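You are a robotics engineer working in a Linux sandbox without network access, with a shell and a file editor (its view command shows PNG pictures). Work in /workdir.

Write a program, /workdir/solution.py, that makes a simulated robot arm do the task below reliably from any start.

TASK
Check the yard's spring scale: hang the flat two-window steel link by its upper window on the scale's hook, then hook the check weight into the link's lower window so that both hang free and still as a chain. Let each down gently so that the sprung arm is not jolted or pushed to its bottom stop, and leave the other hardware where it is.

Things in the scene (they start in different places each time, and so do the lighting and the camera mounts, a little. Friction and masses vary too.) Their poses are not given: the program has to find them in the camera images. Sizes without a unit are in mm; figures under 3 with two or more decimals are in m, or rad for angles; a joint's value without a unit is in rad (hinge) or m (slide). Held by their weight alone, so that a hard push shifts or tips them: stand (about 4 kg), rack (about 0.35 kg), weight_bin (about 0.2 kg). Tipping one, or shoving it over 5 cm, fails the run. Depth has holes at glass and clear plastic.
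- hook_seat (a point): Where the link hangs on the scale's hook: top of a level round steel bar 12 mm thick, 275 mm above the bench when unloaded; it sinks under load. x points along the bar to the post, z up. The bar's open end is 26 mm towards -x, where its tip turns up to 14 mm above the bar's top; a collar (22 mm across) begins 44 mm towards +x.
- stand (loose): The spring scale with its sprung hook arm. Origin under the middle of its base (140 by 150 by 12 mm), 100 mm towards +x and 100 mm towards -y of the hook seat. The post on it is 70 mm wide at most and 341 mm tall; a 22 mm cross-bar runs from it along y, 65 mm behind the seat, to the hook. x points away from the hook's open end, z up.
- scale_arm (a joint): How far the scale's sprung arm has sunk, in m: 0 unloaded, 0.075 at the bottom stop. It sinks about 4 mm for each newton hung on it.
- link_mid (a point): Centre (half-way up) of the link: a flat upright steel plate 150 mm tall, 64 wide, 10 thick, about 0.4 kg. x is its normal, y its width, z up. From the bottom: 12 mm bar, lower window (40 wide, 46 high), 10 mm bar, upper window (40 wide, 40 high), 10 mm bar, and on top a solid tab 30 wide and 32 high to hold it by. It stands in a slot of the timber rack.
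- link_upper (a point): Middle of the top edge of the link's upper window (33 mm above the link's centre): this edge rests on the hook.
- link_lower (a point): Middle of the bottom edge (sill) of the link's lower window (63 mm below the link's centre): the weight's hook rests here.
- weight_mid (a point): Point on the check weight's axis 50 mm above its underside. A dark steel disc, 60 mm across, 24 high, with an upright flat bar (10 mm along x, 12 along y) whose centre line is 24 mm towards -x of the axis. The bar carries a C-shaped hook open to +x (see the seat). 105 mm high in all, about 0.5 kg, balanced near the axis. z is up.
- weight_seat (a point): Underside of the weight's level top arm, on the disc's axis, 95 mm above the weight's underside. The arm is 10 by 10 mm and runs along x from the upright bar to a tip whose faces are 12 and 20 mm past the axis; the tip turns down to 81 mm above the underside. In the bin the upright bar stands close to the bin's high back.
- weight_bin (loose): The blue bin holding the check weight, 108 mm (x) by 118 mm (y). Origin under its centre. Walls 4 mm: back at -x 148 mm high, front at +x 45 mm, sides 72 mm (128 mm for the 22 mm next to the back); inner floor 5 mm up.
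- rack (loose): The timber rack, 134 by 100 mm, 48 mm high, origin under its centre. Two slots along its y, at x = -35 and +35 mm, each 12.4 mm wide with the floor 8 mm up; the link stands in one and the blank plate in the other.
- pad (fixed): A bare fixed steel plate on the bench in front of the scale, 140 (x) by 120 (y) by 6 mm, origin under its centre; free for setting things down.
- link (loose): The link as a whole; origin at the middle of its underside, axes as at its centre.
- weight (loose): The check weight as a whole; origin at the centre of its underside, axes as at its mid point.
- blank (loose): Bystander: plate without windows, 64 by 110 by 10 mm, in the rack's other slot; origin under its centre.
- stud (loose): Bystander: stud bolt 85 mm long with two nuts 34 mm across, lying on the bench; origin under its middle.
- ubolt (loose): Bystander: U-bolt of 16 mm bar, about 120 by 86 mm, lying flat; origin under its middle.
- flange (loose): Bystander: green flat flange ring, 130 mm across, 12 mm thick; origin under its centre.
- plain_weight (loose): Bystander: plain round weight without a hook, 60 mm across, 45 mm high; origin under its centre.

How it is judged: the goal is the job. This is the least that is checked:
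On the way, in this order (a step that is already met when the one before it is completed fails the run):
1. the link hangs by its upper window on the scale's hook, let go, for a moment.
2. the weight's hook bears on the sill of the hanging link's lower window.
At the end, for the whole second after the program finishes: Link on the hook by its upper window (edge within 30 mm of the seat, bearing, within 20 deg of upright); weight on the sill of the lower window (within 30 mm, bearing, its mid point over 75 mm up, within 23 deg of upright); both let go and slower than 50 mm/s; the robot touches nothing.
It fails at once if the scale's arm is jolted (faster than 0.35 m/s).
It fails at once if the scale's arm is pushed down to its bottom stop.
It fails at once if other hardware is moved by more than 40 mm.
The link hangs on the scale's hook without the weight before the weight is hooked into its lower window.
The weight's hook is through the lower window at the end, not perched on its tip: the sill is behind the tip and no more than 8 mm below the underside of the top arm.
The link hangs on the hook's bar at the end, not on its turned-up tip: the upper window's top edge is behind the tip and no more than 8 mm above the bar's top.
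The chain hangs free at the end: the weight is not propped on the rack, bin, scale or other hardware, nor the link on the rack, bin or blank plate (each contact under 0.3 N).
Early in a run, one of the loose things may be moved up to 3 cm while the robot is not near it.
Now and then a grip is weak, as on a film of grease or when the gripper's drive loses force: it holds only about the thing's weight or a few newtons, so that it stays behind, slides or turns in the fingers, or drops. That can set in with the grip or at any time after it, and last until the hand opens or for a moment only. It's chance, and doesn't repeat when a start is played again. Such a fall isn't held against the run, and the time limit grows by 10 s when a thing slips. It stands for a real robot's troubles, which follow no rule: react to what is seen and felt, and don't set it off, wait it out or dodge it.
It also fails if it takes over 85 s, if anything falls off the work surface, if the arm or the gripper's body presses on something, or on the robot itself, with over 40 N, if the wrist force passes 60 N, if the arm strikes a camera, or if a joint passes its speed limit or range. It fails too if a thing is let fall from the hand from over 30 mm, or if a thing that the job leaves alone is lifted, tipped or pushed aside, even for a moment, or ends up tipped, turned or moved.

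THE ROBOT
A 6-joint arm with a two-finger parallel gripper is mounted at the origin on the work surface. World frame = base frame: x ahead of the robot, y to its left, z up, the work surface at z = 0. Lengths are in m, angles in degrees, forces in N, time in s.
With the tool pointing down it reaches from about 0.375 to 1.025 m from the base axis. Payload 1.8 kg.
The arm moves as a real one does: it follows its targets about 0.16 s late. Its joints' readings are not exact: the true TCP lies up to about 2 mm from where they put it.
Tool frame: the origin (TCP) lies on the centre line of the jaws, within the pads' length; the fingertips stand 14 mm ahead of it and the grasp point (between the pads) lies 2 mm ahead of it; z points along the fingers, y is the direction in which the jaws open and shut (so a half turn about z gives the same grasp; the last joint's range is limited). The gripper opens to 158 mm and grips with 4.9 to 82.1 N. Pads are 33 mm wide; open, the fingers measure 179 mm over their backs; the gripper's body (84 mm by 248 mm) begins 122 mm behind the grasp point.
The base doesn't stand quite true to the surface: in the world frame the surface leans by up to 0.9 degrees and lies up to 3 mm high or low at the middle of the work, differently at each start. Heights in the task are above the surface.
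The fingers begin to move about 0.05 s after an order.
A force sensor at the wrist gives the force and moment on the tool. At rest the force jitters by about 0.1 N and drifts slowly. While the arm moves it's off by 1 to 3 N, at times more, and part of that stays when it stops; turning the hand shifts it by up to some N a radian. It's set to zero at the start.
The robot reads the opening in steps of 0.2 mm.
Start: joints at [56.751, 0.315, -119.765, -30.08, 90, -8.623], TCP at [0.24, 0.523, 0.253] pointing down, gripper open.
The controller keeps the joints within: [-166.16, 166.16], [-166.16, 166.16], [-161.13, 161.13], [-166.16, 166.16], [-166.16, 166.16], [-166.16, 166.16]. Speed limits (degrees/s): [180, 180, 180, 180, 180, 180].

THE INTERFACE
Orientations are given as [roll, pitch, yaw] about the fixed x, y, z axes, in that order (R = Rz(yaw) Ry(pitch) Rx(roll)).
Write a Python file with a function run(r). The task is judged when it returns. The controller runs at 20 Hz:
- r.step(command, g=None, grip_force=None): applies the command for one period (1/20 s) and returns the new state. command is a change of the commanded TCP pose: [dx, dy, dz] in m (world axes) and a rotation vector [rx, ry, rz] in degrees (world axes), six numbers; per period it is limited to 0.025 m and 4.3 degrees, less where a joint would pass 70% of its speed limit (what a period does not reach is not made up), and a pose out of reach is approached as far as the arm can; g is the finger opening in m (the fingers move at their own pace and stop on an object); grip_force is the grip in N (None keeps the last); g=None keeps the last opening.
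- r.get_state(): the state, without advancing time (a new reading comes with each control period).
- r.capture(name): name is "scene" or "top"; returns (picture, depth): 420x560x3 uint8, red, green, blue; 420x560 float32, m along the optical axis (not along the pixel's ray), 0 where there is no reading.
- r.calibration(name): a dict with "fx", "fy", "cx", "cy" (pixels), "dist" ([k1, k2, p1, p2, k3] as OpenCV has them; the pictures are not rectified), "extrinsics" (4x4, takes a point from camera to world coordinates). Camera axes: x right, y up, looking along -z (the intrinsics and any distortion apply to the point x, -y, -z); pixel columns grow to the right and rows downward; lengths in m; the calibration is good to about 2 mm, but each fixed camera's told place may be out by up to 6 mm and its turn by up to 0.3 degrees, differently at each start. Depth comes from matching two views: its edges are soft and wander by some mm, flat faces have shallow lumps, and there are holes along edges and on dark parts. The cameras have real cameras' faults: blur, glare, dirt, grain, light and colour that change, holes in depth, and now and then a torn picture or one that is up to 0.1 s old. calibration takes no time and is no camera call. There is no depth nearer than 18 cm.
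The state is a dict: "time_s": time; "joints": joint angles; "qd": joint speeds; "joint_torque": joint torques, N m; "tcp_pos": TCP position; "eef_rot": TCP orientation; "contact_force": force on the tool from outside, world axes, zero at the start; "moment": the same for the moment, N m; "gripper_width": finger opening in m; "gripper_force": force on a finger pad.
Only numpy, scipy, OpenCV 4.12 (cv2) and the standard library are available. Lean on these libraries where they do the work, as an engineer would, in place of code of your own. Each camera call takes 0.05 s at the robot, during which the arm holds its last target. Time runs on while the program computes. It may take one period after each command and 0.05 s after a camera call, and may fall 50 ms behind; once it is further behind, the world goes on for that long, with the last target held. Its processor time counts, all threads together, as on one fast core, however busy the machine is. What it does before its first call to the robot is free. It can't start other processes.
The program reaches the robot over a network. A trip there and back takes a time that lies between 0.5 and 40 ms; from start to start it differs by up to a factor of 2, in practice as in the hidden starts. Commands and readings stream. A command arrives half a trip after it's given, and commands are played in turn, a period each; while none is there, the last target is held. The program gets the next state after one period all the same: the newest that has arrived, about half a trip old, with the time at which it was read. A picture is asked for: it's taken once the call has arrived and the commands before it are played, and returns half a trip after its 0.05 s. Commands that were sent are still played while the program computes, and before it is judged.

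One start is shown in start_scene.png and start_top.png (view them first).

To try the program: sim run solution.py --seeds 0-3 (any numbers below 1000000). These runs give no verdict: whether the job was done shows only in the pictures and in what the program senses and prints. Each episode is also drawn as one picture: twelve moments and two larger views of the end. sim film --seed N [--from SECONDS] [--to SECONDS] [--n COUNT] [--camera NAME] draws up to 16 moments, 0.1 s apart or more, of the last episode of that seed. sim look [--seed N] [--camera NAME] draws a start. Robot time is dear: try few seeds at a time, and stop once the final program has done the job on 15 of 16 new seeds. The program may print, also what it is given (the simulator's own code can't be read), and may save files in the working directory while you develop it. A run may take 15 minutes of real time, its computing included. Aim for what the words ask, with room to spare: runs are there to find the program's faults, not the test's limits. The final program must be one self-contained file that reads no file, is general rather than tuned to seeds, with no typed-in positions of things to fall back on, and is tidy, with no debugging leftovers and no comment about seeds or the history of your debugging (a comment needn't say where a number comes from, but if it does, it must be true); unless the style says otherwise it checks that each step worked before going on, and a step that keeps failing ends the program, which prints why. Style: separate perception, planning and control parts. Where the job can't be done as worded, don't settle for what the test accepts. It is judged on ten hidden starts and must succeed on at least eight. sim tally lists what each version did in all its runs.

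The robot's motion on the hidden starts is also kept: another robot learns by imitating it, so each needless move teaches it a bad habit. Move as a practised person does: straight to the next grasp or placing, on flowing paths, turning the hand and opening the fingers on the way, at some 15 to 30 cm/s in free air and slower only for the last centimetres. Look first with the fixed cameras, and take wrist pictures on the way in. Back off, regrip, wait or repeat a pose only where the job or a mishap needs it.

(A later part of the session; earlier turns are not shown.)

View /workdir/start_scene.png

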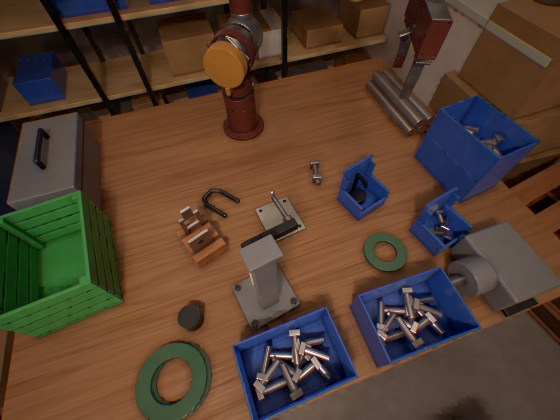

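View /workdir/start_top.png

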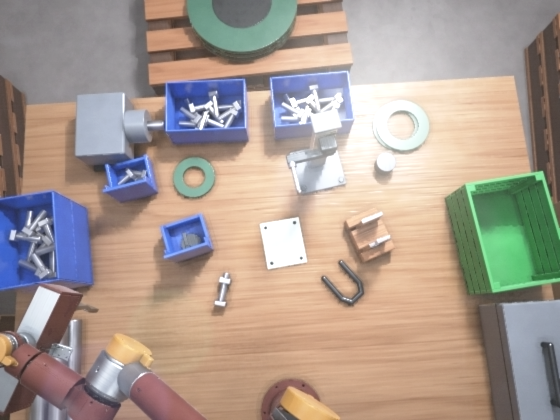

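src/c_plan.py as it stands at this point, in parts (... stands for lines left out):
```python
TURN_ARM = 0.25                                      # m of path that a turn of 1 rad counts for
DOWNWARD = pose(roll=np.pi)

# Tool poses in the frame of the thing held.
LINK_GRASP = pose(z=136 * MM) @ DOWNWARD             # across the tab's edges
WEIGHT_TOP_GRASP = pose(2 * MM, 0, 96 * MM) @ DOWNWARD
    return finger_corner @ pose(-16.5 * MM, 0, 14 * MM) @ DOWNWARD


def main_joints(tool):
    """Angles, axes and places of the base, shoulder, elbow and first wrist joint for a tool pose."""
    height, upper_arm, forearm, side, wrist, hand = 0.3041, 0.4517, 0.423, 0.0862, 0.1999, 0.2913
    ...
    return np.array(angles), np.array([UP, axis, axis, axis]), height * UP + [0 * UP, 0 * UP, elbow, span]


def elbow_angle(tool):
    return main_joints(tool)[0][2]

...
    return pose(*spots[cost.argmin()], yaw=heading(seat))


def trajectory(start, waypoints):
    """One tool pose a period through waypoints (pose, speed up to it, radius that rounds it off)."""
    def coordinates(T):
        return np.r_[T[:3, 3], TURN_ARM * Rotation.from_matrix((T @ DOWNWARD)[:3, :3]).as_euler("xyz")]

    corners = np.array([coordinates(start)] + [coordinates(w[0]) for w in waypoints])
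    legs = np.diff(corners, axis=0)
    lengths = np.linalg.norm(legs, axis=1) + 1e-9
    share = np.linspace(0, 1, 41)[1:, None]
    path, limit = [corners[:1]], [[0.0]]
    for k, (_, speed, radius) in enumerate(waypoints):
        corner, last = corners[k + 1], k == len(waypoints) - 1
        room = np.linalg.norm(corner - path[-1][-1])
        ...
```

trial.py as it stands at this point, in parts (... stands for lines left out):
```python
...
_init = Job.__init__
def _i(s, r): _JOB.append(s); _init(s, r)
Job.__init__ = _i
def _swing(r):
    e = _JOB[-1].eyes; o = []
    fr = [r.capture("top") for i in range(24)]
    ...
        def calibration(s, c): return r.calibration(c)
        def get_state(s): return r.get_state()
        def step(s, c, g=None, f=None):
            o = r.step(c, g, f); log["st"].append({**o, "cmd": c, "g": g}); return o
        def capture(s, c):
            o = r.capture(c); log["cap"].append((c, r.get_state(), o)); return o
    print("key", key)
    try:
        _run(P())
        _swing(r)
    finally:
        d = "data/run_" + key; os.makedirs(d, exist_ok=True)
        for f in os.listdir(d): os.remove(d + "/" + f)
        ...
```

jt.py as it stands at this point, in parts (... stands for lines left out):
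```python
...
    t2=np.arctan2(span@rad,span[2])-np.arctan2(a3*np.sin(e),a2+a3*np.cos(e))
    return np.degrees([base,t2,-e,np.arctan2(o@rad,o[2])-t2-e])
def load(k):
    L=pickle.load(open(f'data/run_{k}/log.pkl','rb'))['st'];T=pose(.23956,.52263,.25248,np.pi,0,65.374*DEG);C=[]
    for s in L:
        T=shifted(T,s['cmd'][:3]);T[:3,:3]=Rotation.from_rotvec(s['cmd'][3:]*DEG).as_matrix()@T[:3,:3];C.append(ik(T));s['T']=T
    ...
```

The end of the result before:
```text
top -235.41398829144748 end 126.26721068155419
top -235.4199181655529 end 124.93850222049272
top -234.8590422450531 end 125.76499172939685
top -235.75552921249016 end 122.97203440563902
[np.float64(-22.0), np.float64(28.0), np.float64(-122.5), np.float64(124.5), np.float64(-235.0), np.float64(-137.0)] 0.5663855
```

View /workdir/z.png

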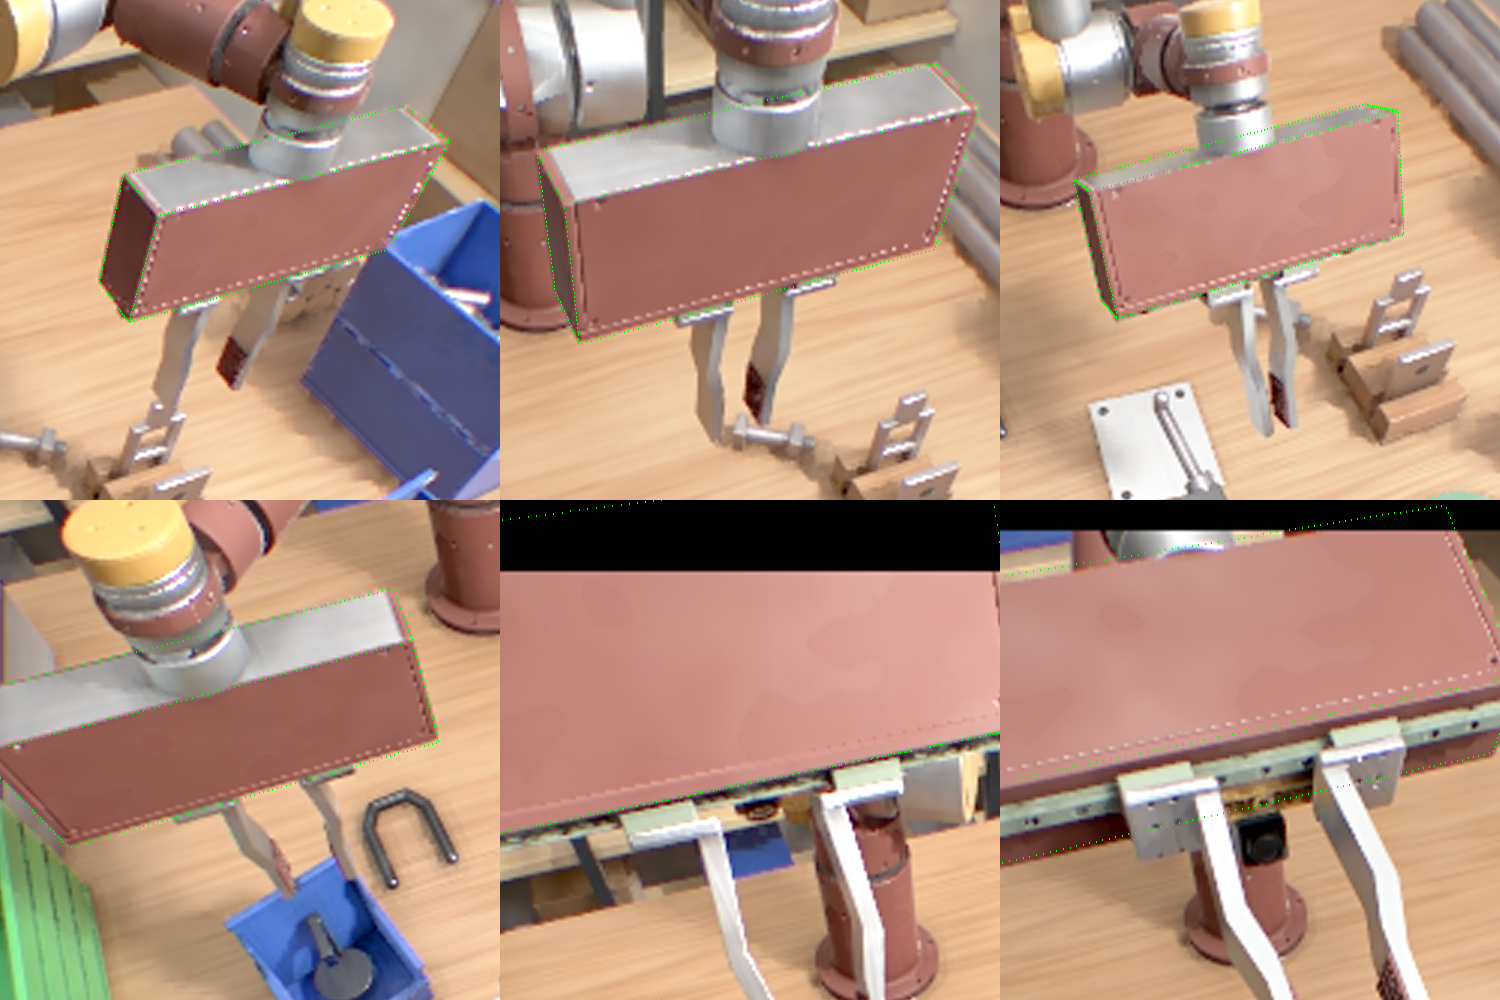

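```bash
cd /workdir; python3 - <<'E'
s=open('src/a_geom.py').read()
a=s.index("@lru_cache");b=s.index("LINK = Shape")
s=s[:a]+'''@lru_cache(None)
def hand_shape(opening):
    """The fingers and their housing in the tool frame, for an opening in mm."""
    profile = [(14, 3, 10.4), (-29, 3, 11.3), (-68, 8, 18), (-116, 4.4, 15.3)]  # z, inner, outer
    half, parts = opening / 2, [box(-24, 27.8, -123.5, 123.5, -235.3, -137.5)]
    for side in (-1, 1):
        parts.append(box(-15.5, 15.5, side * half, side * (half + 3), -31, 13.5))
        for ends in zip(profile, profile[1:]):
            parts.append(MM * np.array([(x, side * (half + y), z) for z, *ys in ends
                                        for y in ys for x in (-16.5, 16.5)]))
    hand = Shape(parts, 4)
    hand.faces = hand.faces[hand.faces[:, 0, 2] < -145 * MM]   # depth is poor on the slim fingers
    return hand


HAND_BULK = Shape([box(-56, 32, -124, 124, -236, -116), rod((0, 0, -236), (0, 0, -400), 45)], 30)
'''+s[b:]
s=s.replace('''    """A union of convex parts, with points sampled on its edges and faces."""

    def __init__(self, parts, spacing):
''','''    """A union of convex parts, with points sampled every `spacing` mm on its edges and faces.

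    Slim things read too near in the depth pictures, by `swell` mm.
    """

    def __init__(self, parts, spacing, swell=0.0):
        self.swell = swell * MM
''').replace("118, 150)], 3)","118, 150)], 3, swell=2.0)").replace("81, 95)], 2.5)","81, 95)], 2.5, swell=1.0)")
s=s.replace('''def pose(x=0.0''','''class WeakGrip(Mishap):
    """The grip lost its force as a lift began."""


def pose(x=0.0''').replace('''def heading(T)''','''def raised(T, height):
    return shifted(T, height * UP)


def at_least(T, height):
    return raised(T, max(0.0, height - T[2, 3]))


def heading(T)''')
open('src/a_geom.py','w').write(s)

s=open('src/b_perc.py').read()
s=s.replace("self.view, camera = view, view.camera","self.view, self.swell, camera = view, shape.swell, view.camera").replace("(self.view.depth_at(u, v) - z) *","(self.view.depth_at(u, v) + self.swell - z) *")
s=s.replace("450 if edges else 200","600 if edges else 200")
s=s.replace("def search(views, shape, groups, anchor, rests, keep=3):","def search(views, shape, groups, anchor, rests, keep=3, free=(1, 1, 0, 0, 0, 1)):")
s=s.replace("T, [7, 7, 0, 0, 0, 7], pivot","T, 7 * np.array(free), pivot").replace("fit(views, shape, T, [2.5, 2.5, 0, 0, 0, 2], pivot=anchor)","fit(views, shape, T, 2.5 * np.array(free), pivot=anchor)")
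a=s.index("    def find_hand");b=s.index("\ndef trace")
s=s[:a]+'''    def find_hand(self, view, tool, opening, doubt, others):
        """The hand's shape, and its pose as the camera sees it."""
        hand = hand_shape(round(opening / MM))
        if apply(inverse(tool), view.camera.T[:3, 3])[0] < 0.1:   # only its front is modelled well
            return hand, tool
        seen, score = fit([view], hand, tool, [doubt] * 3 + [0] * 3, self.around(STAND, HOOK) + others)
        trace("hand err", (inverse(tool) @ seen, score))
        return hand, seen if score > 0.5 else tool

    def find_link_in_rack(self, views, hand):
        others = hand + self.around(STAND, HOOK)
        rack = self._require("rack", follow(views, FULL_RACK, self.at[RACK], others))
        self._place_rack(views, rack, others)

    def find_weight_in_bin(self, views, hand):
        others = hand + self.around(STAND, HOOK, LINK)
        self._place_bin(views, self._require("bin", follow(views, BIN, self.at[BIN], others)), others)

    def find_empty_scale(self, views, others):
        found = follow(views, SCALE, self.at[STAND], others, SCALE_MIDDLE)
        self.at[STAND] = self.at[HOOK] = self._require("scale", found)

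    def find_held(self, views, shape, expected, hand, unsure):
        """A thing in the fingers, where it may have slid or turned."""
        pivot = apply(inverse(expected) @ hand[0][1], (0, 0, 6 * MM))
        others = hand + self.around(STAND, HOOK) + (self.around(LINK) if shape is WEIGHT else [])
        best = fit(views, shape, expected, [1.5, 0.5, 1.2, 0.3, 1, 2], others, pivot)
        for pitch in (-45, -22, 0, 22, 45) if unsure or best[1] < 0.55 else (0,):
            T = expected @ pose(*pivot, pitch=pitch * DEG) @ pose(*-pivot)
            T = fit(views, shape, T, [4, 0, 8, 0, 10, 0], others, pivot, rounds=5, edges=False)[0]
            found = fit(views, shape, T, [2.5, 0.5, 2.5, 0.5, 3, 3], others, pivot)
            if found[1] > best[1] + 0.03:
                best = found
        trace("held", (inverse(expected) @ best[0], best[1]))
        self.at[shape] = self._require("thing in the hand", best)

    def find_hanging_link(self, views, others):
        """The sunken hook and the link on it; returns the load that the scale shows, in N."""
        stand, score = follow(views[:1], STAND, self.at[STAND], others + self.around(HOOK), SCALE_MIDDLE)
        if score > 0.5 and np.linalg.norm(stand[:3, 3] - self.at[STAND][:3, 3]) > 5 * MM:
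            move = stand @ inverse(self.at[STAND])
            self.at.update({shape: move @ self.at[shape] for shape in (STAND, HOOK, LINK)})
        hook, hidden_by = self.at[HOOK], others + self.around(STAND, LINK)
        hook = fit(views, HOOK, hook, [0, 0, 12, 0, 0, 0], hidden_by, rounds=4, count=64)[0]
        self.at[HOOK], load = hook, (SEAT_HEIGHT - hook[2, 3]) / SINK_PER_NEWTON
        if load < 2.0:
            raise Mishap("nothing hangs on the scale")
        link = raised(self.at[LINK], hook[2, 3] - (self.at[LINK] @ LINK_UPPER)[2, 3])
        self.at[LINK] = self._require("hanging link", fit(
            views, LINK, link, [4, 2, 0, 2, 1, 4], others + self.around(STAND, HOOK), LINK_UPPER[:3, 3]))
        edge = inverse(hook) @ self.at[LINK] @ LINK_UPPER
        trace("link on hook", (edge, load))
        if not -17 * MM < edge[0, 3] < 28 * MM:
            raise Failure("the link hangs away from the hook's seat")
        return load

    def find_hanging_weight(self, views, others):
        """The weight, with its top arm on the link's sill and its tip beyond."""
        sill = self.at[LINK] @ LINK_SILL
        self.at[WEIGHT] = self._require("hanging weight", fit(
            views, WEIGHT, sill @ inverse(WEIGHT_SEAT), [3, 3, 3, 2, 3, 3],
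            others + self.around(STAND, HOOK, LINK), WEIGHT_SEAT[:3, 3]), 0.35)
        seat = inverse(sill) @ self.at[WEIGHT] @ WEIGHT_SEAT
        trace("weight on sill", (seat, 0))
        if seat[0, 3] < -11 * MM or seat[2, 3] > 8 * MM:
            raise Failure("the weight is perched on its tip")

    def find_on_bench(self, views, shape, hand, spread):
        others = hand + self.around(STAND, HOOK, RACK, BLANK, BIN, WEIGHT if shape is LINK else LINK)
        T, score = fit(views, shape, self.at[shape], spread, others, (0, 0, 0.07))
        trace("on bench", (inverse(self.at[shape]) @ T, score))
        if score > 0.5:
            self.at[shape] = T

    def find_fallen(self, shape):
        """Search for a dropped thing wherever the bench has risen since the survey."""
        views = [self.top.look(4), self.side.look(4)]
        for holder in (RACK, BIN):
            T, score = follow(views, holder, self.at[holder], self.around(STAND, HOOK))
            if score > 0.45:
                self.at[holder] = T
        self.at[BLANK] = self.at[RACK] @ BLANK_SLOT
        known = self.around(STAND, HOOK, RACK, BLANK, BIN, WEIGHT if shape is LINK else LINK)
        points = np.vstack([view.risen_since(first) for view, first in zip(views, self.first_views)])
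        points = apart_from(points[within_reach(points) & (points[:, 2] < 0.17)], known, 5 * MM)
        found = [(None, 0.0)]
        for group in sorted(clusters(points, 120, 0.006), key=len)[-3:]:
            if shape is LINK:
                found += [fit_fallen(views, LINK, T, known) for T in plate_guesses(group)]
                continue
            floor = max(0.0, group[:, 2].min() - 10 * MM)
            lying = [pose(z=floor + 30 * MM, pitch=np.pi / 2) @ pose(yaw=a * DEG) for a in range(0, 360, 45)]
            for rests, free in (([pose(z=floor + 3 * MM)], (1, 1, 0.6, 0.5, 0.5, 2)), (lying, (1, 1, 1, 1, 1, 2))):
                T = search(views, WEIGHT, [group], (0, 0, 0.03), rests, 4, free)[0]
                if T is not None:
                    found.append(fit_fallen(views, WEIGHT, T, known))
        self.at[shape] = self._require("fallen thing", max(found, key=lambda f: f[1]), 0.45)
        points = views[0].cloud(2)[0]
        points = points[(points[:, 2] > 16 * MM) & (points[:, 2] < 0.25) & (points[:, 0] > 0.2)]
        self.clutter = apart_from(points, known + self.around(shape), 12 * MM)

    def swing(self, shape):
        """How far a hanging thing moves in about a second."""
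        others = self.around(STAND, HOOK, LINK)
        places = [fit([self.top.look(1)], shape, self.at[shape], [6, 6, 0, 0, 0, 0], others)[0][:2, 3]
                  for _ in range(14)]
        return np.sqrt(2) * np.std(places, axis=0).max()

    def obstacles(self, shape):
        """Points on everything but the given thing."""
        return np.vstack([self.clutter] + [apply(T, other.faces[::2, 0])
                                           for other, T in self.at.items() if other not in (shape, PAD)])

'''+s[b:]
s=s.replace("        self.at = {}\n","        self.at = {}\n        self.first_views = []\n        self.clutter = np.zeros((0, 3))\n").replace("(), (0.08, -0.07, 0))","(), SCALE_MIDDLE)")
s=s.replace("        inside = (points[:, 0] > 0.28) & (points[:, 0] < 0.87) & (np.abs(points[:, 1]) < 0.46)\n","        inside = within_reach(points)\n")
s=s.replace('''        slots = pose(35 * MM, 0, 8 * MM), pose(-35 * MM, 0, 8 * MM)\n''','').replace("slots[0]","LINK_SLOT").replace("slots[1]","BLANK_SLOT").replace("pose(-15 * MM, 0, 5 * MM)","WEIGHT_IN_BIN")
s=s.replace('''    def depth_at(''','''    def risen_since(self, earlier):
        """Points that are nearer than in an earlier view of the same camera."""
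        both = ((self.depth > 0) & (earlier.depth > 0)).astype(np.float32)
        rise = cv2.medianBlur((earlier.depth - self.depth) * both, 5)
        v, u = np.nonzero(cv2.morphologyEx((rise > 4.5 * MM).astype(np.uint8), cv2.MORPH_OPEN, None) * both)
        return self.camera.unproject(u, v, self.depth[v, u])

    def depth_at(''')
s=s.replace('''def clusters(''','''def within_reach(points):
    return (points[:, 0] > 0.28) & (points[:, 0] < 0.87) & (np.abs(points[:, 1]) < 0.46)


def apart_from(points, things, margin):
    for shape, T in things:
        points = points[shape.distance(apply(inverse(T), points)) > margin]
    return points


def clusters(''')
s=s.replace('''class Perception:''','''def plate_guesses(points):
    """Poses of the link that might cover a patch of points: along its length, either way round."""
    middle = points.mean(0)
    along, _, normal = np.linalg.svd(points - middle, full_matrices=False)[2]
    for face in (normal * np.sign(normal[2]), UP):
        across = np.cross(along, face)
        for y in (across, -across):
            T = pose(*(middle - 3 * MM * face))
            T[:3, :3] = np.c_[face, y, np.cross(face, y)] / [1, np.linalg.norm(y), np.linalg.norm(y)]
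            for centre in (65 * MM, 85 * MM):
                yield T @ pose(z=-centre)


def fit_fallen(views, shape, T, others):
    rough = [2, 5, 8, 6, 2, 4] if shape is LINK else [3, 3, 3, 4, 4, 12]
    T = fit(views, shape, T, rough, others, (0, 0, 0.05), rounds=7, count=300)[0]
    return fit(views, shape, T, [2] * 6, others, (0, 0, 0.05))


class Perception:''')
open('src/b_perc.py','w').write(s)

s=open('src/a_geom.py').read()
s=s[:s.index("FULL_RACK = ")]+'''
SEAT_HEIGHT = 275 * MM
SINK_PER_NEWTON = 4 * MM
SCALE_MIDDLE = (80 * MM, -70 * MM, 0)
LINK_UPPER = pose(z=108 * MM)
LINK_SILL = pose(z=12 * MM)
WEIGHT_SEAT = pose(z=95 * MM)
LINK_SLOT, BLANK_SLOT = pose(35 * MM, 0, 8 * MM), pose(-35 * MM, 0, 8 * MM)
WEIGHT_IN_BIN = pose(-15 * MM, 0, 5 * MM)

FULL_RACK = Shape(RACK.parts + [apply(LINK_SLOT, p) for p in LINK.parts]
                  + [apply(BLANK_SLOT, p) for p in BLANK.parts], 5)
FULL_BIN = Shape(BIN.parts + [apply(WEIGHT_IN_BIN, p) for p in WEIGHT.parts], 5)
'''
open('src/a_geom.py','w').write(s)

s=open('src/c_plan.py').read()
a=s.index("# Tool poses in the frame");b=s.index("def main_joints")
s=s[:a].rstrip()+'''
CRUISE = 0.19                                        # tool height that clears rack and bin
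HOVER = 45 * MM


'''+s[b:]
a=s.index("def elbow_angle");b=s.index("def trajectory")
s=s[:a]+'''def reachable(tool):
    base, _, elbow, wrist = main_joints(tool)[0]
    return 25 * DEG < elbow < 158.5 * DEG and abs(wrist) < 160 * DEG and abs(base - heading(tool @ DOWNWARD)) < 160 * DEG


def hand_is_clear(tools, obstacles, opening):
    for tool in tools:
        local = apply(inverse(tool), obstacles)
        near = local[np.linalg.norm(local, axis=1) < 0.13]
        if HAND_BULK.distance(local).min() < 8 * MM or (hand_shape(round(opening / MM)).distance(near) < MM).any():
            return False
    return True


def patch(x0, x1, z0, z1):
    """Points that fill a rectangle, given in mm, of a thing's middle plane."""
    return np.array([(x, 0, z) for x in np.linspace(x0, x1, 9) for z in np.linspace(z0, z1, 9)]) * MM


# For a grasp from above: what the pads should cover, and what the fingers must stay off.
HANDLES = {LINK: (patch(-5, 5, 123, 150), patch(-5, 5, 80, 118)),
           WEIGHT: (patch(-12, 16, 87, 105), patch(-29, -19, 60, 105))}


def grasp_from_above(shape, T, tilt):
    """The tool pose that covers most of a thing's handle, however the thing stands or lies."""
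    side = T[:3, 1]
    roll = np.arcsin(np.clip(side[2], -0.7, 0.7))
    tool = pose(roll=roll, yaw=heading(T)) @ pose(pitch=-tilt) @ DOWNWARD
    handle, forbidden = (apply(T, points) for points in HANDLES[shape])
    tool[:3, 3] = handle.mean(0)
    lies_flat = shape is LINK and lean(T) > 60 * DEG
    floor = max(0.0, (handle if lies_flat else apply(T, shape.corners))[:, 2].min())
    offsets = np.array([(x, 0, z) for x in range(-20, 21, 2) for z in range(-16, 13)]) * MM

    def covered(points, margin):
        local = apply(inverse(tool), points) - offsets[:, None]
        return ((np.abs(local[..., 0]) < 16.5 * MM + margin) & (local[..., 2] < 14 * MM + margin)).sum(1)

    tips = [apply(tool, offsets + np.array([x, 0, 14]) * MM)[:, 2] for x in (-16.5, 16.5)]
    allowed = (covered(forbidden, 4 * MM) == 0) & (np.minimum(*tips) > floor + 0.9 * MM)
    merit = covered(handle, 0) - 0.5 * np.linalg.norm(offsets, axis=1) / MM
    return tool @ pose(*offsets[np.where(allowed, merit, -np.inf).argmax()])


def plan_pick(shape, T, seat, obstacles, opening):
    """The least tilt of the hand, and the least sidestep from under the scale, that are clear."""
    for sidestep in (0, 0.07, 0.14, 0.2):
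        aside = -sidestep * seat[:3, 0]
        for tilt in np.array([0, 10, -10, 20, -20, 30, -30, 40, -40, 50]) * DEG:
            grasp = grasp_from_above(shape, T, tilt)
            way = [grasp] + [shifted(grasp, HOVER * UP + share * aside) for share in (0, 0.5)]
            way += [shifted(grasp, height * UP + aside) for height in (HOVER, 0.11, 0.18)]
            if all(map(reachable, way)) and hand_is_clear(way, obstacles, opening):
                return tilt, aside
    raise Failure("the hand has no room to take hold")


def grasp_from_behind(weight):
    """A leaning grasp on the weight's upright bar, which leaves its hook free; None if out of reach."""
    for tilt in range(25, 13, -1):
        finger_corner = weight @ pose(-11 * MM, 0, 72 * MM, pitch=-tilt * DEG)
        tool = finger_corner @ pose(-16.5 * MM, 0, 14 * MM) @ DOWNWARD
        if reachable(tool) and reachable(raised(tool, 25 * MM)):
            return tool
    return None


def place_on_pad(pad, seat):
    """Where to stand the weight on the pad: facing the hook, and as near it as the hand has room."""
    spots = apply(pad, np.array([(x, y, 6) for x in range(-39, 40, 3) for y in range(-27, 28, 3)]) * MM)
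    local = apply(inverse(seat), spots)
    ahead = local[:, 0] + 80 * MM
    cost = np.where(ahead > 0, 10 * ahead, -ahead) + 0.2 * np.abs(local[:, 1])
    return pose(*spots[cost.argmin()], yaw=heading(seat))


def way_from_hook(tool, seat):
    """Waypoints that take the empty hand back from the hook, if it is near."""
    x, y, _ = apply(inverse(seat), tool[:3, 3])
    if x < -0.06 or abs(y) > 0.12:
        return []
    return [(shifted(tool, (-0.07 - x) * seat[:3, 0] + 0.02 * UP), CARRY, 0.03)]


def way_over(start, goal):
    """Waypoints across the bench that keep the empty hand above the rack and the bin."""
    if np.linalg.norm((goal - start)[:2, 3]) < 0.04:
        return []
    up = [(at_least(start, CRUISE + 0.02), FREE, 0.03)] if start[2, 3] < CRUISE - 0.02 else []
    down = [(at_least(goal, CRUISE + 0.02), FREE, 0.03)] if goal[2, 3] < CRUISE - 0.02 else []
    return up + down


'''+s[b:]
open('src/c_plan.py','w').write(s)

s=open('src/d_ctrl.py').read()
s=s.replace("GRIP_FORCE = 60.0","FIRM, TIGHT, LIGHT = 60.0, 82.0, 8.0   # grip forces, N")
s=s[:s.index("class Arm:")]+'''class Arm:
    """Moves the tool in the bench frame, and watches the wrist force and the grip."""

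    def __init__(self, robot, bench):
        self.robot, self.bench = robot, bench
        self.state = robot.get_state()
        self.target = self.sent = START_TARGET
        self.lead = FrictionLead(START_TARGET)
        self.forces = [self.state["contact_force"]]
        self.opening, self.squeeze = None, FIRM
        self.held_width = None   # finger opening on the thing held, if any
        self.weakened = False    # the present grip has lost force at some time

    def _measured(self):
        return pose(*self.state["tcp_pos"], *np.radians(self.state["eef_rot"]))

    @property
    def tool(self):
        return inverse(self.bench) @ self._measured()

    @property
    def aim(self):
        return inverse(self.bench) @ self.target

    @property
    def width(self):
        return self.state["gripper_width"]

    @property
    def weak(self):
        return bool(self.held_width) and self.squeeze >= FIRM and self.state["gripper_force"] < 0.8 * FIRM

    def force(self, periods=2):
        return np.mean(self.forces[-periods:], 0)

    def register(self, offset):
        """Shift the bench frame, given how far from its reported place the hand is seen."""
        self.bench = self.bench @ pose(*-offset)

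    def step(self, aim=None):
        target = self.target if aim is None else self.bench @ aim
        sent = self.lead(target)
        change = np.r_[sent[:3, 3] - self.sent[:3, 3], turn_between(self.sent, sent) / DEG]
        self.state = self.robot.step(change, self.opening, self.squeeze)
        self.target, self.sent = target, sent
        self.forces.append(self.state["contact_force"])
        if self.held_width and self.width < self.held_width - 5 * MM:
            self.held_width = None
            raise Mishap("it slipped out of the fingers")
        if self.weak:
            self.weakened, self.squeeze = True, TIGHT

    def move(self, waypoints, limit=14.0, touch=None, heed_grip_below=0.0):
        """Follow the waypoints.

        Stops and returns True once the upward force passes `touch`.  Raises Mishap if the force
        changes by more than `limit`, and WeakGrip if the grip fails below the given height.
        """
        before = self.force()
        for aim in trajectory(self.aim, waypoints):
            self.step(aim)
            if touch is not None and self.force(1)[2] > touch:
                self.halt()
                return True
            if np.linalg.norm(self.force() - before) > limit:
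                self.halt()
                raise Mishap("the hand met something")
            if self.tool[2, 3] > heed_grip_below:
                heed_grip_below = 0.0
            elif self.weak:
                raise WeakGrip("the grip is weak")
        return False

    def halt(self):
        """Take the target back to where the tool is."""
        here = self.tool
        while np.linalg.norm(gap := here[:3, 3] - self.aim[:3, 3]) > 0.1 * MM:
            self.step(shifted(self.aim, gap * min(1, 0.015 / np.linalg.norm(gap))))

    def settle(self, within):
        """Wait for the arm to catch up; a target that it never reaches is given up."""
        for _ in range(20):
            self.step()
            error = np.linalg.norm(self.target[:3, 3] - self.state["tcp_pos"])
            if error < within:
                return
        self.target = self.sent = self._measured()

    def grip(self, width):
        """Close the fingers on something of the given width."""
        self.opening, self.squeeze, self.weakened, still = 0.0, FIRM, False, 0
        for k in range(30):
            before = self.width
            self.step()
            still = still + 1 if k > 2 and abs(self.width - before) < 0.3 * MM else 0
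            if still == 2:
                break
        if abs(self.width - width) > 4 * MM:
            raise Mishap(f"the fingers closed to {self.width / MM:.0f} mm, not {width / MM:.0f} mm")
        self.held_width = self.width

    def release(self, opening):
        clear = min(self.width + 8 * MM, opening - MM)
        self.opening, self.squeeze, self.held_width = opening, FIRM, None
        for _ in range(15):
            self.step()
            if self.width > clear:
                return

    def unload_on_spring(self, empty, travel=8 * MM):
        """Sink with the scale's arm until the wrist carries only the empty hand."""
        start = self.aim
        for _ in range(25):
            load = empty - self.force(3)[2]
            wanted = self.tool[2, 3] - load * SINK_PER_NEWTON
            if abs(load) < 0.3 and abs(wanted - self.aim[2, 3]) < 1.2 * MM:
                return
            height = self.aim[2, 3] + np.clip(0.4 * (wanted - self.aim[2, 3]), -1.5 * MM, 1.5 * MM)
            self.step(raised(start, np.clip(height - start[2, 3], -3 * travel, travel)))
        if abs(load) > 1.2:
            raise Mishap("the scale did not take the load")

    def set_down(self, waypoints, place, empty):
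        """Follow the waypoints to just above `place`, and creep on until what is held stands."""
        last = [(raised(place, 3 * MM), GENTLE, MM)]
        if self.move(waypoints + last, touch=empty + 2.0):
            return
        if not self.move([(raised(place, -12 * MM), 0.014, 0)], touch=empty - 1.5):
            raise Mishap("the weight did not meet the pad")
'''
open('src/d_ctrl.py','w').write(s)
E
cat > src/e_job.py <<'E'


# ======================================================================
# The job
# ======================================================================

OPENING = {LINK: 52 * MM, WEIGHT: 32 * MM}
TRIES = 4

for _opening in (10, 11, 12, 29, 30, 32, 52):   # built before the clock starts
    hand_shape(_opening)


class Job:
    """Each step returns the next one; after a mishap, `recover` chooses it."""

    def __init__(self, robot):
        self.eyes = Perception(robot)
        self.at = self.eyes.at
        self.arm = Arm(robot, self.survey())
        self.doubt = 5.0          # mm by which camera and arm may disagree about the hand
        self.fallen = set()       # things that have left their rack or bin by mishap
        self.thing = LINK         # what is being worked on
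        self.grasp = None         # the tool's pose as it took hold
        self.held = None          # the tool's pose in the frame of the thing held
        self.unsure = False       # the thing may have turned or slid since it was seen
        self.way_out = []         # waypoints with which the next move must begin
        self.turn_back = 0.0      # below this height a weak grip is renewed
        self.empty = 0.0          # upward force on the empty hand
        self.link_load = 0.0      # what the scale shows for the link alone

    def survey(self):
        for _ in range(TRIES):
            try:
                return self.eyes.survey()
            except Mishap as mishap:
                reason = mishap
                self.eyes = Perception(self.eyes.top.robot)
                self.at = self.eyes.at
        raise Failure(reason)

    def run(self):
        step, mishaps = self.take_link, Counter()
        while step:
            try:
                step = step()
            except Mishap as mishap:
                name = step.__name__.replace("_", " ")
                print(f"{self.arm.state['time_s']:.1f} s, {name}: {mishap}")
                mishaps[name] += 1
                if mishaps[name] >= TRIES:
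                    raise Failure(f"'{name}' keeps failing") from mishap
                step = self.recover(step, mishap)

    # ---- shared moves ----

    def look(self, both=False):
        """Pause, take pictures and register the hand; returns the views and the hand."""
        arm, eyes = self.arm, self.eyes
        arm.settle(1.2 * MM)
        views = [eyes.side.look()] + ([eyes.top.look(1)] if both else [])
        arm.step()
        if arm.held_width:
            self.at[self.thing] = arm.tool @ inverse(self.held)
        hand = eyes.find_hand(views[0], arm.tool, arm.width, self.doubt, eyes.around(LINK, WEIGHT))
        arm.register(hand[1][:3, 3] - arm.tool[:3, 3])
        self.doubt = 1.5
        arm.step()
        return views, [hand]

    def look_at_held(self, both=False):
        """As `look`, and finds how the thing sits in the fingers."""
        arm = self.arm
        views, hand = self.look(both)
        tool = hand[0][1]
        self.eyes.find_held(views, self.thing, tool @ inverse(self.held), hand, self.unsure or arm.weakened)
        self.held, self.unsure = inverse(self.at[self.thing]) @ tool, False
        return views, hand

    def travel(self, waypoints):
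        """Take the empty hand to the waypoints, opening the fingers on the way."""
        way = way_from_hook(self.arm.aim, self.at[STAND])
        way += way_over(way[-1][0] if way else self.arm.aim, waypoints[0][0])
        self.arm.move(way + waypoints, opening=OPENING[self.thing])

    def take_hold(self, width, way_out, turn_back):
        arm = self.arm
        arm.grip(width)
        self.grasp, self.held = arm.aim, inverse(self.at[self.thing]) @ arm.tool
        self.way_out, self.turn_back = way_out, self.grasp[2, 3] + turn_back

    def carry(self, waypoints):
        self.arm.move(self.way_out + waypoints, heed_grip_below=self.turn_back)
        self.way_out, self.turn_back = [], 0.0

    def take_fallen(self, width):
        """Pick a dropped thing up; if it lies, let it swing upright in a light grip."""
        arm, at, thing = self.arm, self.at, self.thing
        if thing is LINK and abs(heading(at[LINK])) > np.pi / 2:
            at[LINK] = at[LINK] @ pose(yaw=np.pi)
        tilt, aside = plan_pick(thing, at[thing], at[STAND], self.eyes.obstacles(thing), OPENING[thing])
        hover = raised(grasp_from_above(thing, at[thing], tilt), HOVER)
        self.travel([(shifted(hover, aside), CARRY, 0.01), (hover, NEAR, 0)])
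        views, hand = self.look()
        self.eyes.find_on_bench(views, thing, hand, [1, 1, 1, 0.5, 0.5, 0.5])
        self.empty = arm.force()[2]
        grasp = grasp_from_above(thing, at[thing], tilt)
        if arm.move([(raised(grasp, 12 * MM), NEAR, MM), (grasp, 0.02, 0)], touch=self.empty + 4):
            arm.move([(raised(arm.aim, 0.7 * MM), GENTLE, 0)])
        arm.settle(1.5 * MM)
        self.take_hold(width, [], 0.0)
        self.turn_back, self.unsure = 0.0, True
        lifted = shifted(arm.aim, 12 * MM * UP + aside)
        way = [(raised(arm.aim, 12 * MM), NEAR, 0.005), (lifted, NEAR, 0.01)]
        if lean(at[thing]) > 30 * DEG:
            if aside.any():
                arm.move(way)
            arm.squeeze, way = LIGHT, []
            arm.move([(raised(lifted, 0.15), NEAR, 0)])
            arm.squeeze = FIRM
            handle = HANDLES[thing][0].mean(0)
            hanging = pose(*apply(arm.aim @ inverse(self.held), handle), yaw=heading(at[thing])) @ pose(*-handle)
            self.held = inverse(hanging) @ pose(*arm.aim[:3, 3], pitch=-tilt, yaw=heading(at[thing])) @ DOWNWARD
        self.way_out = way + [(at_least(raised(lifted, 0.15), 0.3 if thing is LINK else 0.27), CARRY, 0.04)]

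    def hook_on(self, tool_for, clearance, start):
        """Thread the thing on, let the scale's spring take its weight, and let go."""
        arm = self.arm
        load = np.clip(self.empty - arm.force()[2], 3.0, 6.5)
        try:
            arm.move([(tool_for(start, clearance), NEAR, 0.005), (tool_for(0, clearance), NEAR, 0.009),
                      (tool_for(0, -load * SINK_PER_NEWTON / MM), GENTLE, 0)], limit=load + 5)
            arm.settle(0.8 * MM)
            z = arm.aim[2, 3]  # DEV
            arm.unload_on_spring(self.empty)
            print("    load %.2f trim %.1f" % (load, (arm.aim[2, 3] - z) * 1e3))  # DEV
        except Mishap:
            self.way_out = [(at_least(arm.aim, tool_for(0, clearance)[2, 3]), GENTLE, 0.003)]
            raise
        self.at[self.thing] = arm.tool @ inverse(self.held)
        self.at[HOOK] = raised(self.at[HOOK], -load * SINK_PER_NEWTON)
        arm.release(OPENING[self.thing])

    # ---- the steps ----

    def take_link(self):
        arm, eyes, at = self.arm, self.eyes, self.at
        self.thing = LINK
        if LINK in self.fallen:
            self.take_fallen(30 * MM)
            return self.hang_link

        def planned_grasp():
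            tilt = plan_pick(LINK, at[LINK], at[STAND], eyes.obstacles(LINK), OPENING[LINK])[0]
            return grasp_from_above(LINK, at[LINK], tilt)

        self.travel([(raised(planned_grasp(), HOVER), FREE, 0)])
        views, hand = self.look()
        eyes.find_empty_scale(views, hand)
        eyes.find_link_in_rack(views, hand)
        self.empty = arm.force()[2]
        grasp = planned_grasp()
        arm.move([(raised(grasp, 33 * MM), NEAR, 0.005), (grasp, NEAR, 0)], limit=8)
        arm.settle(1.5 * MM)
        self.take_hold(30 * MM, [(raised(grasp, 0.04), 0.12, 0.01), (raised(grasp, 0.175), CARRY, 0.06)], 0.03)
        return self.hang_link

    def hang_link(self):
        arm, at = self.arm, self.at

        def tool_for(x, z, y=0):
            return at[STAND] @ pose(x * MM, y * MM, z * MM) @ inverse(LINK_UPPER) @ self.held

        if self.unsure:
            self.carry([(tool_for(-120, 21), CARRY, 0)])
            self.look_at_held()
        side = np.clip(apply(inverse(at[STAND]), arm.aim[:3, 3])[1] / MM, -60, 60)
        self.carry([(tool_for(-85, 21, side), CARRY, 0.05), (tool_for(-72, 21), CARRY, 0)])
        views, hand = self.look_at_held()
        self.eyes.find_empty_scale(views, hand + self.eyes.around(LINK))
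        self.hook_on(tool_for, clearance=21, start=-46)
        return self.take_weight

    def take_weight(self):
        """From above, which is the only way that the bin's high back leaves."""
        arm, eyes, at = self.arm, self.eyes, self.at
        self.thing = WEIGHT
        if WEIGHT in self.fallen:
            self.take_fallen(10 * MM)
            return self.stand_weight
        tilt = plan_pick(WEIGHT, at[WEIGHT], at[STAND], eyes.obstacles(WEIGHT), OPENING[WEIGHT])[0]
        hover = at_least(grasp_from_above(WEIGHT, at[WEIGHT], tilt), CRUISE - 0.015)
        self.travel([(at_least(hover, min(arm.aim[2, 3], 0.23)), FREE, 0.07), (hover, FREE, 0)])
        views, hand = self.look(both=True)
        self.link_load = eyes.find_hanging_link(views, hand)
        eyes.find_weight_in_bin(views[:1], hand)
        self.empty = arm.force()[2]
        grasp = grasp_from_above(WEIGHT, at[WEIGHT], tilt)
        arm.move([(raised(grasp, 0.06), 0.15, 0.008), (raised(grasp, 0.03), 0.15, 0.008), (grasp, NEAR, 0)], limit=8)
        arm.settle(1.5 * MM)
        to_middle = (at[BIN] - at[WEIGHT])[:3, 3] * [1, 1, 0]
        self.take_hold(10 * MM, [(raised(grasp, 0.015), 0.15, 0.01), (shifted(grasp, to_middle + 0.09 * UP), CARRY, 0.03),
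                                 (shifted(grasp, to_middle + 0.165 * UP), CARRY, 0.045)], 0.1)
        return self.stand_weight

    def stand_weight(self):
        """Stand the weight on the pad, where the hand can get behind it."""
        arm, at = self.arm, self.at
        spot = place_on_pad(at[PAD], at[STAND])
        place = spot @ self.held
        way = [(raised(place, 0.14), CARRY, 0.08)] if self.way_out else []
        if self.unsure or not way:
            self.carry(way + [(raised(place, 0.045), CARRY, 0)])
            self.look_at_held()
            place, way = spot @ self.held, []
            if not reachable(place):
                place = shifted(arm.aim, (spot - at[WEIGHT])[:3, 3])
                place = raised(place, spot[2, 3] - apply(place @ inverse(self.held), WEIGHT.corners)[:, 2].min())
            self.unsure = True
        arm.set_down(self.way_out + way + [(raised(place, 0.022), CARRY, 0.005)], place, self.empty, self.turn_back)
        self.unsure = self.unsure or arm.weakened or abs(arm.tool[2, 3] - place[2, 3]) > 3 * MM
        arm.release(OPENING[WEIGHT])
        at[WEIGHT] = spot
        return self.retake_weight

    def retake_weight(self):
        arm, at = self.arm, self.at
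        if self.unsure:
            arm.move([(grasp_from_behind(at[WEIGHT]) @ pose(z=-0.06), 0.15, 0)])
            views, hand = self.look()
            self.eyes.find_on_bench(views, WEIGHT, hand, [6, 4, 0, 0, 0, 5])
            self.unsure = False
        grasp = grasp_from_behind(at[WEIGHT])
        arm.move([(grasp, 0.15, 0)], limit=8)
        arm.settle(1.5 * MM)
        self.empty = arm.force()[2]
        self.take_hold(12 * MM, [(raised(grasp, 0.05), 0.2, 0.04)], 0.04)
        return self.hang_weight

    def hang_weight(self):
        at, eyes = self.at, self.eyes

        def tool_for(x, z):
            edge = at[LINK] @ LINK_UPPER
            under_bar = apply(at[HOOK], apply(inverse(at[HOOK]), edge[:3, 3]) * [1, 0, 0])
            sill = pose(*under_bar, yaw=heading(edge)) @ inverse(LINK_UPPER) @ LINK_SILL
            return sill @ pose(x * MM, 0, z * MM) @ inverse(WEIGHT_SEAT) @ self.held

        self.carry([(tool_for(-48, 23), 0.2, 0)])
        views, hand = self.look_at_held(both=True)
        self.link_load = eyes.find_hanging_link(views, hand + eyes.around(WEIGHT))
        if self.arm.weak or lean(at[WEIGHT]) > 10 * DEG:
            print("The weight is not held firm and upright: back to the pad with it.")
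            return self.stand_weight
        self.hook_on(tool_for, clearance=23, start=-33)
        return self.check_chain

    def check_chain(self):
        arm, eyes = self.arm, self.eyes
        arm.move([(shifted(arm.aim, -0.05 * self.at[STAND][:3, 0] + 0.03 * UP), 0.2, 0)])
        views, hand = self.look(both=True)
        if eyes.find_hanging_link(views, hand + eyes.around(WEIGHT)) < self.link_load + 2.5:
            raise Mishap("the scale does not show the weight")
        eyes.find_hanging_weight(views, hand)
        return self.await_stillness if arm.weakened else None

    def await_stillness(self):
        """After a slip the chain may be swinging."""
        while self.eyes.swing(WEIGHT) > 3 * MM:
            self.arm.step()
            if self.arm.state["time_s"] > 80:
                raise Failure("the chain keeps swinging")
        views, hand = self.look(both=True)
        self.eyes.find_hanging_link(views, hand + self.eyes.around(WEIGHT))
        self.eyes.find_hanging_weight(views, hand)

    # ---- after a mishap ----

    def recover(self, step, mishap):
        arm = self.arm
        try:
            if isinstance(mishap, WeakGrip):
                self.renew_grip()
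            elif arm.held_width:
                self.unsure = True
                if self.turn_back:
                    self.way_out, self.turn_back = [(raised(arm.aim, 0.02), NEAR, 0.01)], 0.0
        except Mishap as another:
            print(f"  and then: {another}")
        return step if arm.held_width else self.take_stock

    def renew_grip(self):
        """Put the thing back where it was taken, open the fingers and close them again."""
        arm, width = self.arm, self.arm.held_width
        arm.halt()
        if not arm.move([(raised(self.grasp, min(0.025, (arm.aim - self.grasp)[2, 3])), CARRY, 0.005),
                         (self.grasp, GENTLE, 0)], touch=self.empty + 2):
            arm.settle(1.5 * MM)
        arm.release(OPENING[self.thing])
        arm.move([(self.grasp, NEAR, 0)], limit=8)
        arm.settle(1.5 * MM)
        arm.grip(width)

    def take_stock(self):
        """With an empty hand: find out where the link and the weight are now."""
        arm, eyes, at = self.arm, self.eyes, self.at
        self.way_out, self.turn_back, self.unsure = [], 0.0, False
        arm.halt()
        way = way_from_hook(arm.aim, at[STAND])
        arm.move(way + [(at_least(way[-1][0] if way else arm.aim, CRUISE), CARRY, 0)], opening=OPENING[self.thing])
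        views, hand = self.look(both=True)
        if self.thing is LINK:
            at[LINK] = at[STAND] @ inverse(LINK_UPPER)
        try:
            load = eyes.find_hanging_link(views, hand)
        except Mishap:
            if at[HOOK][2, 3] < SEAT_HEIGHT - 2.0 * SINK_PER_NEWTON:
                for _ in range(40):   # it hangs, but swings too much to be made out
                    arm.step()
                raise
            self.find_missing(LINK, eyes.find_link_in_rack, views[:1], hand)
            return self.take_link
        if self.thing is LINK:
            return self.take_weight
        if self.link_load and load > self.link_load + 2.5:
            at[WEIGHT] = at[LINK] @ LINK_SILL @ inverse(WEIGHT_SEAT)
            return self.await_stillness
        self.find_missing(WEIGHT, eyes.find_weight_in_bin, views[:1], hand)
        offset = inverse(place_on_pad(at[PAD], at[STAND])) @ at[WEIGHT]
        if lean(offset) < 6 * DEG and np.linalg.norm(offset[:3, 3]) < 0.012 and abs(heading(offset)) < 15 * DEG:
            at[WEIGHT], self.unsure = pose(*at[WEIGHT][:2, 3], 6 * MM, yaw=heading(at[WEIGHT])), True
            self.travel([(grasp_from_behind(at[WEIGHT]) @ pose(z=-0.06), FREE, 0)])
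            return self.retake_weight
        return self.take_weight

    def find_missing(self, thing, find_at_home, views, hand):
        """Look in its rack or bin first; failing that, move the arm out of view and search."""
        try:
            find_at_home(views, hand)
            self.fallen.discard(thing)
        except Mishap:
            self.fallen.add(thing)
            self.travel([(pose(0.28, np.copysign(0.36, self.arm.aim[1, 3]), 0.3) @ DOWNWARD, FREE, 0)])
            self.arm.settle(3 * MM)
            self.eyes.find_fallen(thing)


def run(r):
    try:
        Job(r).run()
        print("Done: the link hangs on the scale and the weight hangs in the link.")
    except Failure as failure:
        print(f"Giving up: {failure}.")
E
python3 - <<'E'
def sub(f,*prs):
    s=open(f).read()
    for a,b in prs:
        assert a in s,a
        s=s.replace(a,b)
    open(f,'w').write(s)
sub('src/a_geom.py',("from functools","from collections import Counter\nfrom functools"))
sub('src/c_plan.py',("; None if out of reach",""),("            return tool\n    return None","            return tool\n    raise Failure(\"the arm cannot get behind the weight\")"),
("    corners = np.array([coordinates(start)] + [coordinates(w[0]) for w in waypoints])\n","""    corners = np.array([coordinates(start)] + [coordinates(w[0]) for w in waypoints])
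    distinct = np.linalg.norm(np.diff(corners, axis=0), axis=1) > 0.05 * MM
    corners, waypoints = corners[np.r_[True, distinct]], [w for w, keep in zip(waypoints, distinct) if keep]
    if not waypoints:
        return []
"""))
sub('src/d_ctrl.py',("heed_grip_below=0.0):\n        \"\"\"Follow the waypoints.","heed_grip_below=0.0, opening=None):\n        \"\"\"Follow the waypoints, setting the fingers to `opening` on the way."),
("        for aim in trajectory(self.aim, waypoints):\n","        aims = trajectory(self.aim, waypoints)\n        for k, aim in enumerate(aims):\n            if opening and k >= len(aims) // 3:\n                self.opening = opening\n"),
("waypoints, place, empty):","waypoints, place, empty, heed_grip_below):"),("touch=empty + 2.0)","touch=empty + 2.0, heed_grip_below=heed_grip_below)"),
("        return False\n","        self.opening = opening or self.opening\n        return False\n"))
sub('logwrap.txt',("        _swing(r)\n",""),("            o = r.step(c, g, f);","            g, f = _inject(r, g, f)\n            o = r.step(c, g, f);"),
("def _swing(r):","""import json, os, sys
_PLAN = {}
def _inject(r, g, f):
    if not _PLAN or _PLAN.get("over"): return g, f
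    fr, names = sys._getframe(), []
    while fr: names.append(fr.f_code.co_name); fr = fr.f_back
    if _PLAN["in"] in names or _PLAN.get("k", 0) > _PLAN["at"]: _PLAN["k"] = _PLAN.get("k", 0) + 1
    k = _PLAN.get("k", 0) - _PLAN["at"]
    if k <= 0: return g, f
    if k == 1: print("INJECT", _PLAN, r.get_state()["tcp_pos"].round(3)); _PLAN["w"] = r.get_state()["gripper_width"]
    if k > _PLAN["n"] or g: _PLAN["over"] = 1; return g, f
    return (g, _PLAN["f"]) if "f" in _PLAN else (_PLAN["w"] + .003, f)
def _swing(r):"""),
('    print("key", key)\n','''    print("key", key)
    if os.path.exists("inject.json"):
        q = json.load(open("inject.json"))
        if q: _PLAN.update(q.pop(0)); json.dump(q, open("inject.json", "w"))
'''))
E
cat > t7.py <<'E'
from dev import *
import sys
for x in (.47,.48,.49,.5,.52):
    try: print(x,six(grasp_from_behind(pose(x,0,.006))@DOWNWARD))
    except Failure: print(x,None)
import dev
dev.trace=lambda *a:None
for k in sys.argv[1:]:
    C=caps(k);L=pickle.load(open(f'data/run_{k}/log.pkl','rb'))
    class R:
        i=0
        def calibration(s,c): return L['cal'][c]
        def capture(s,c): s.i+=1; assert C[s.i-1][0]==c; return C[s.i-1][2]
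    r=R();p=Perception(r);B=p.survey();print(k)
    for sh in (LINK,WEIGHT):
        t=time.process_time();pl=plan_pick(sh,p.at[sh],p.at[STAND],p.obstacles(sh),OPENING[sh]);t=time.process_time()-t
        v=p.first_views[1];m=Match(v,sh,p.at[sh],p.around(RACK,BLANK,BIN));u,w,z=v.camera.project(p.at[sh],m.faces);g=(v.depth_at(u,w)-z)[0]*1e3
        print(pl,six(inverse(p.at[sh])@grasp_from_above(sh,p.at[sh],pl[0])),round(t,3),'swell',np.median(g[abs(g)<15]).round(1))
    for n in range(5):
        v=p.side.look()
        if n>1: p.top.look(1)
        t=C[r.i-1][1]['time_s'];s=[s for s in L['st'] if s['time_s']>t][0];T=inverse(B)@pose(*s['tcp_pos'],*np.radians(s['eef_rot']))
        S,sc=fit([v],hand_shape(round(s['gripper_width']*1e3)),T,[5,5,5,0,0,0]);print('  ',(S-T)[:3,3]*1e3,round(sc,2),end='')
    dev.trace=lambda n,f:print(n,round(f[1],2),end=' ')
    for f in (p.find_link_in_rack,p.find_weight_in_bin):
        try: f([v],[]);print('FALSE POSITIVE')
        except Mishap: pass
    dev.trace=lambda *a:None;print()
E
OMP_NUM_THREADS=1 python3 t7.py 0.27722 0.29386 0.27027 0.28049 0.28703 0.25245 0.28412
```

```text
0.47 [439.6   0.   87.6  -0.  -14.    0. ]
0.48 [449.3   0.   86.9  -0.  -16.    0. ]
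0.49 [459.    0.   86.2  -0.  -18.    0. ]
0.5 [468.6   0.   85.2  -0.  -21.    0. ]
0.52 [488.1   0.   83.7  -0.  -25.   -0. ]
0.27722
(np.float64(0.0), array([ 0., -0.,  0.])) [ -0.   -0.  136.5 180.    0.5   0. ] 0.004 swell 2.6
(np.float64(0.0), array([ 0., -0.,  0.])) [  2.  -0.  96. 180.   0.   0.] 0.004 swell 0.7
   [-1.5 -0.7  1.5] 0.85   [-1.6 -0.1  0.4] 0.89   [-2.  0.  2.] 0.91   [-1.  -1.   0.4] 0.94   [-0.5 -1.1  0.4] 0.95rack 0.69 link 0.38 bin 0.9 weight 0.35 
0.29386
(np.float64(0.0), array([0., 0., 0.])) [  0.    0.  136.5 180.    0.1   0. ] 0.004 swell 1.1
(np.float64(0.0), array([0., 0., 0.])) [  2.   0.  96. 180.   0.   0.] 0.004 swell 0.1
   [-2.6  3.  -6.8] 0.88   [-2.9  2.1 -6.5] 0.83   [-2.7  3.  -4.8] 0.89   [-2.2  2.9 -6.6] 0.82   [-2.   4.2 -6.2] 0.84rack 0.57 link 0.09 bin 0.87 weight 0.17 
0.27027
(np.float64(0.0), array([ 0., -0.,  0.])) [  0.    0.  136.5 180.   -0.3   0. ] 0.004 swell 1.8
(np.float64(0.0), array([ 0., -0.,  0.])) [  2.   0.  96. 180.   0.   0.] 0.004 swell 1.2
   [-4.   2.3  1.1] 0.88   [-3.6  1.4 -0.3] 0.86   [-4.2  1.3 -0.2] 0.93   [-3.3  1.6 -1.6] 0.93   [-2.3  2.2 -0.8] 0.94rack 0.7 link 0.25 bin 0.88 weight 0.15 
0.28049
(np.float64(0.0), array([ 0., -0.,  0.])) [ -0.    0.  136.5 180.    0.3   0. ] 0.005 swell 1.4
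(np.float64(0.0), array([ 0., -0.,  0.])) [  2.   0.  96. 180.   0.   0.] 0.005 swell 1.3
   [-3.1 -0.6 -6.1] 0.89   [-2.7 -0.2 -4.9] 0.9   [-2.1 -1.8 -4.9] 0.92   [-2.5 -1.8 -6.6] 0.94   [-1.8 -1.  -6.3] 0.94rack 0.78 link 0.34 bin 0.87 weight 0.43 FALSE POSITIVE

0.28703
(np.float64(0.0), array([ 0., -0.,  0.])) [  0.   -0.  136.5 180.    0.1   0. ] 0.004 swell 3.0
(np.float64(0.0), array([ 0., -0.,  0.])) [  2.   0.  96. 180.   0.   0.] 0.004 swell 0.7
   [-4.6 -2.5 -1.3] 0.86   [-3.3 -0.7 -1.3] 0.86   [-1.7 -0.3  0.1] 0.9   [-2.2 -1.9 -2.3] 0.95   [-1.4 -0.8 -1.5] 0.95rack 0.69 link 0.35 bin 0.94 weight 0.24 
0.25245
(np.float64(0.0), array([ 0., -0.,  0.])) [  0.   -0.  136.5 180.    0.2   0. ] 0.004 swell 1.2
(np.float64(0.0), array([ 0., -0.,  0.])) [  2.   0.  96. 180.   0.   0.] 0.004 swell 0.5
   [-4.9  2.  -2.8] 0.74   [-3.9  2.2 -3. ] 0.81   [-2.5  2.  -2. ] 0.79   [-2.6  2.1 -3.9] 0.76   [-2.1  2.4 -2.8] 0.77rack 0.59 link 0.17 bin 0.85 weight 0.19 
0.28412
(np.float64(0.0), array([0., 0., 0.])) [ -0.    0.  136.5 180.    0.7   0. ] 0.005 swell 1.5
(np.float64(0.0), array([0., 0., 0.])) [  2.  -0.  96. 180.   0.   0.] 0.005 swell 0.7
   [-0.8 -0.7 -2.4] 0.81   [-1.1 -0.7 -1.9] 0.88   [-1.7 -1.3 -0.3] 0.94   [-0.7 -1.6 -3.6] 0.94   [-0.  -0.7 -2.9] 0.94rack 0.66 link 0.25 bin 0.99 weight 0.15
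```

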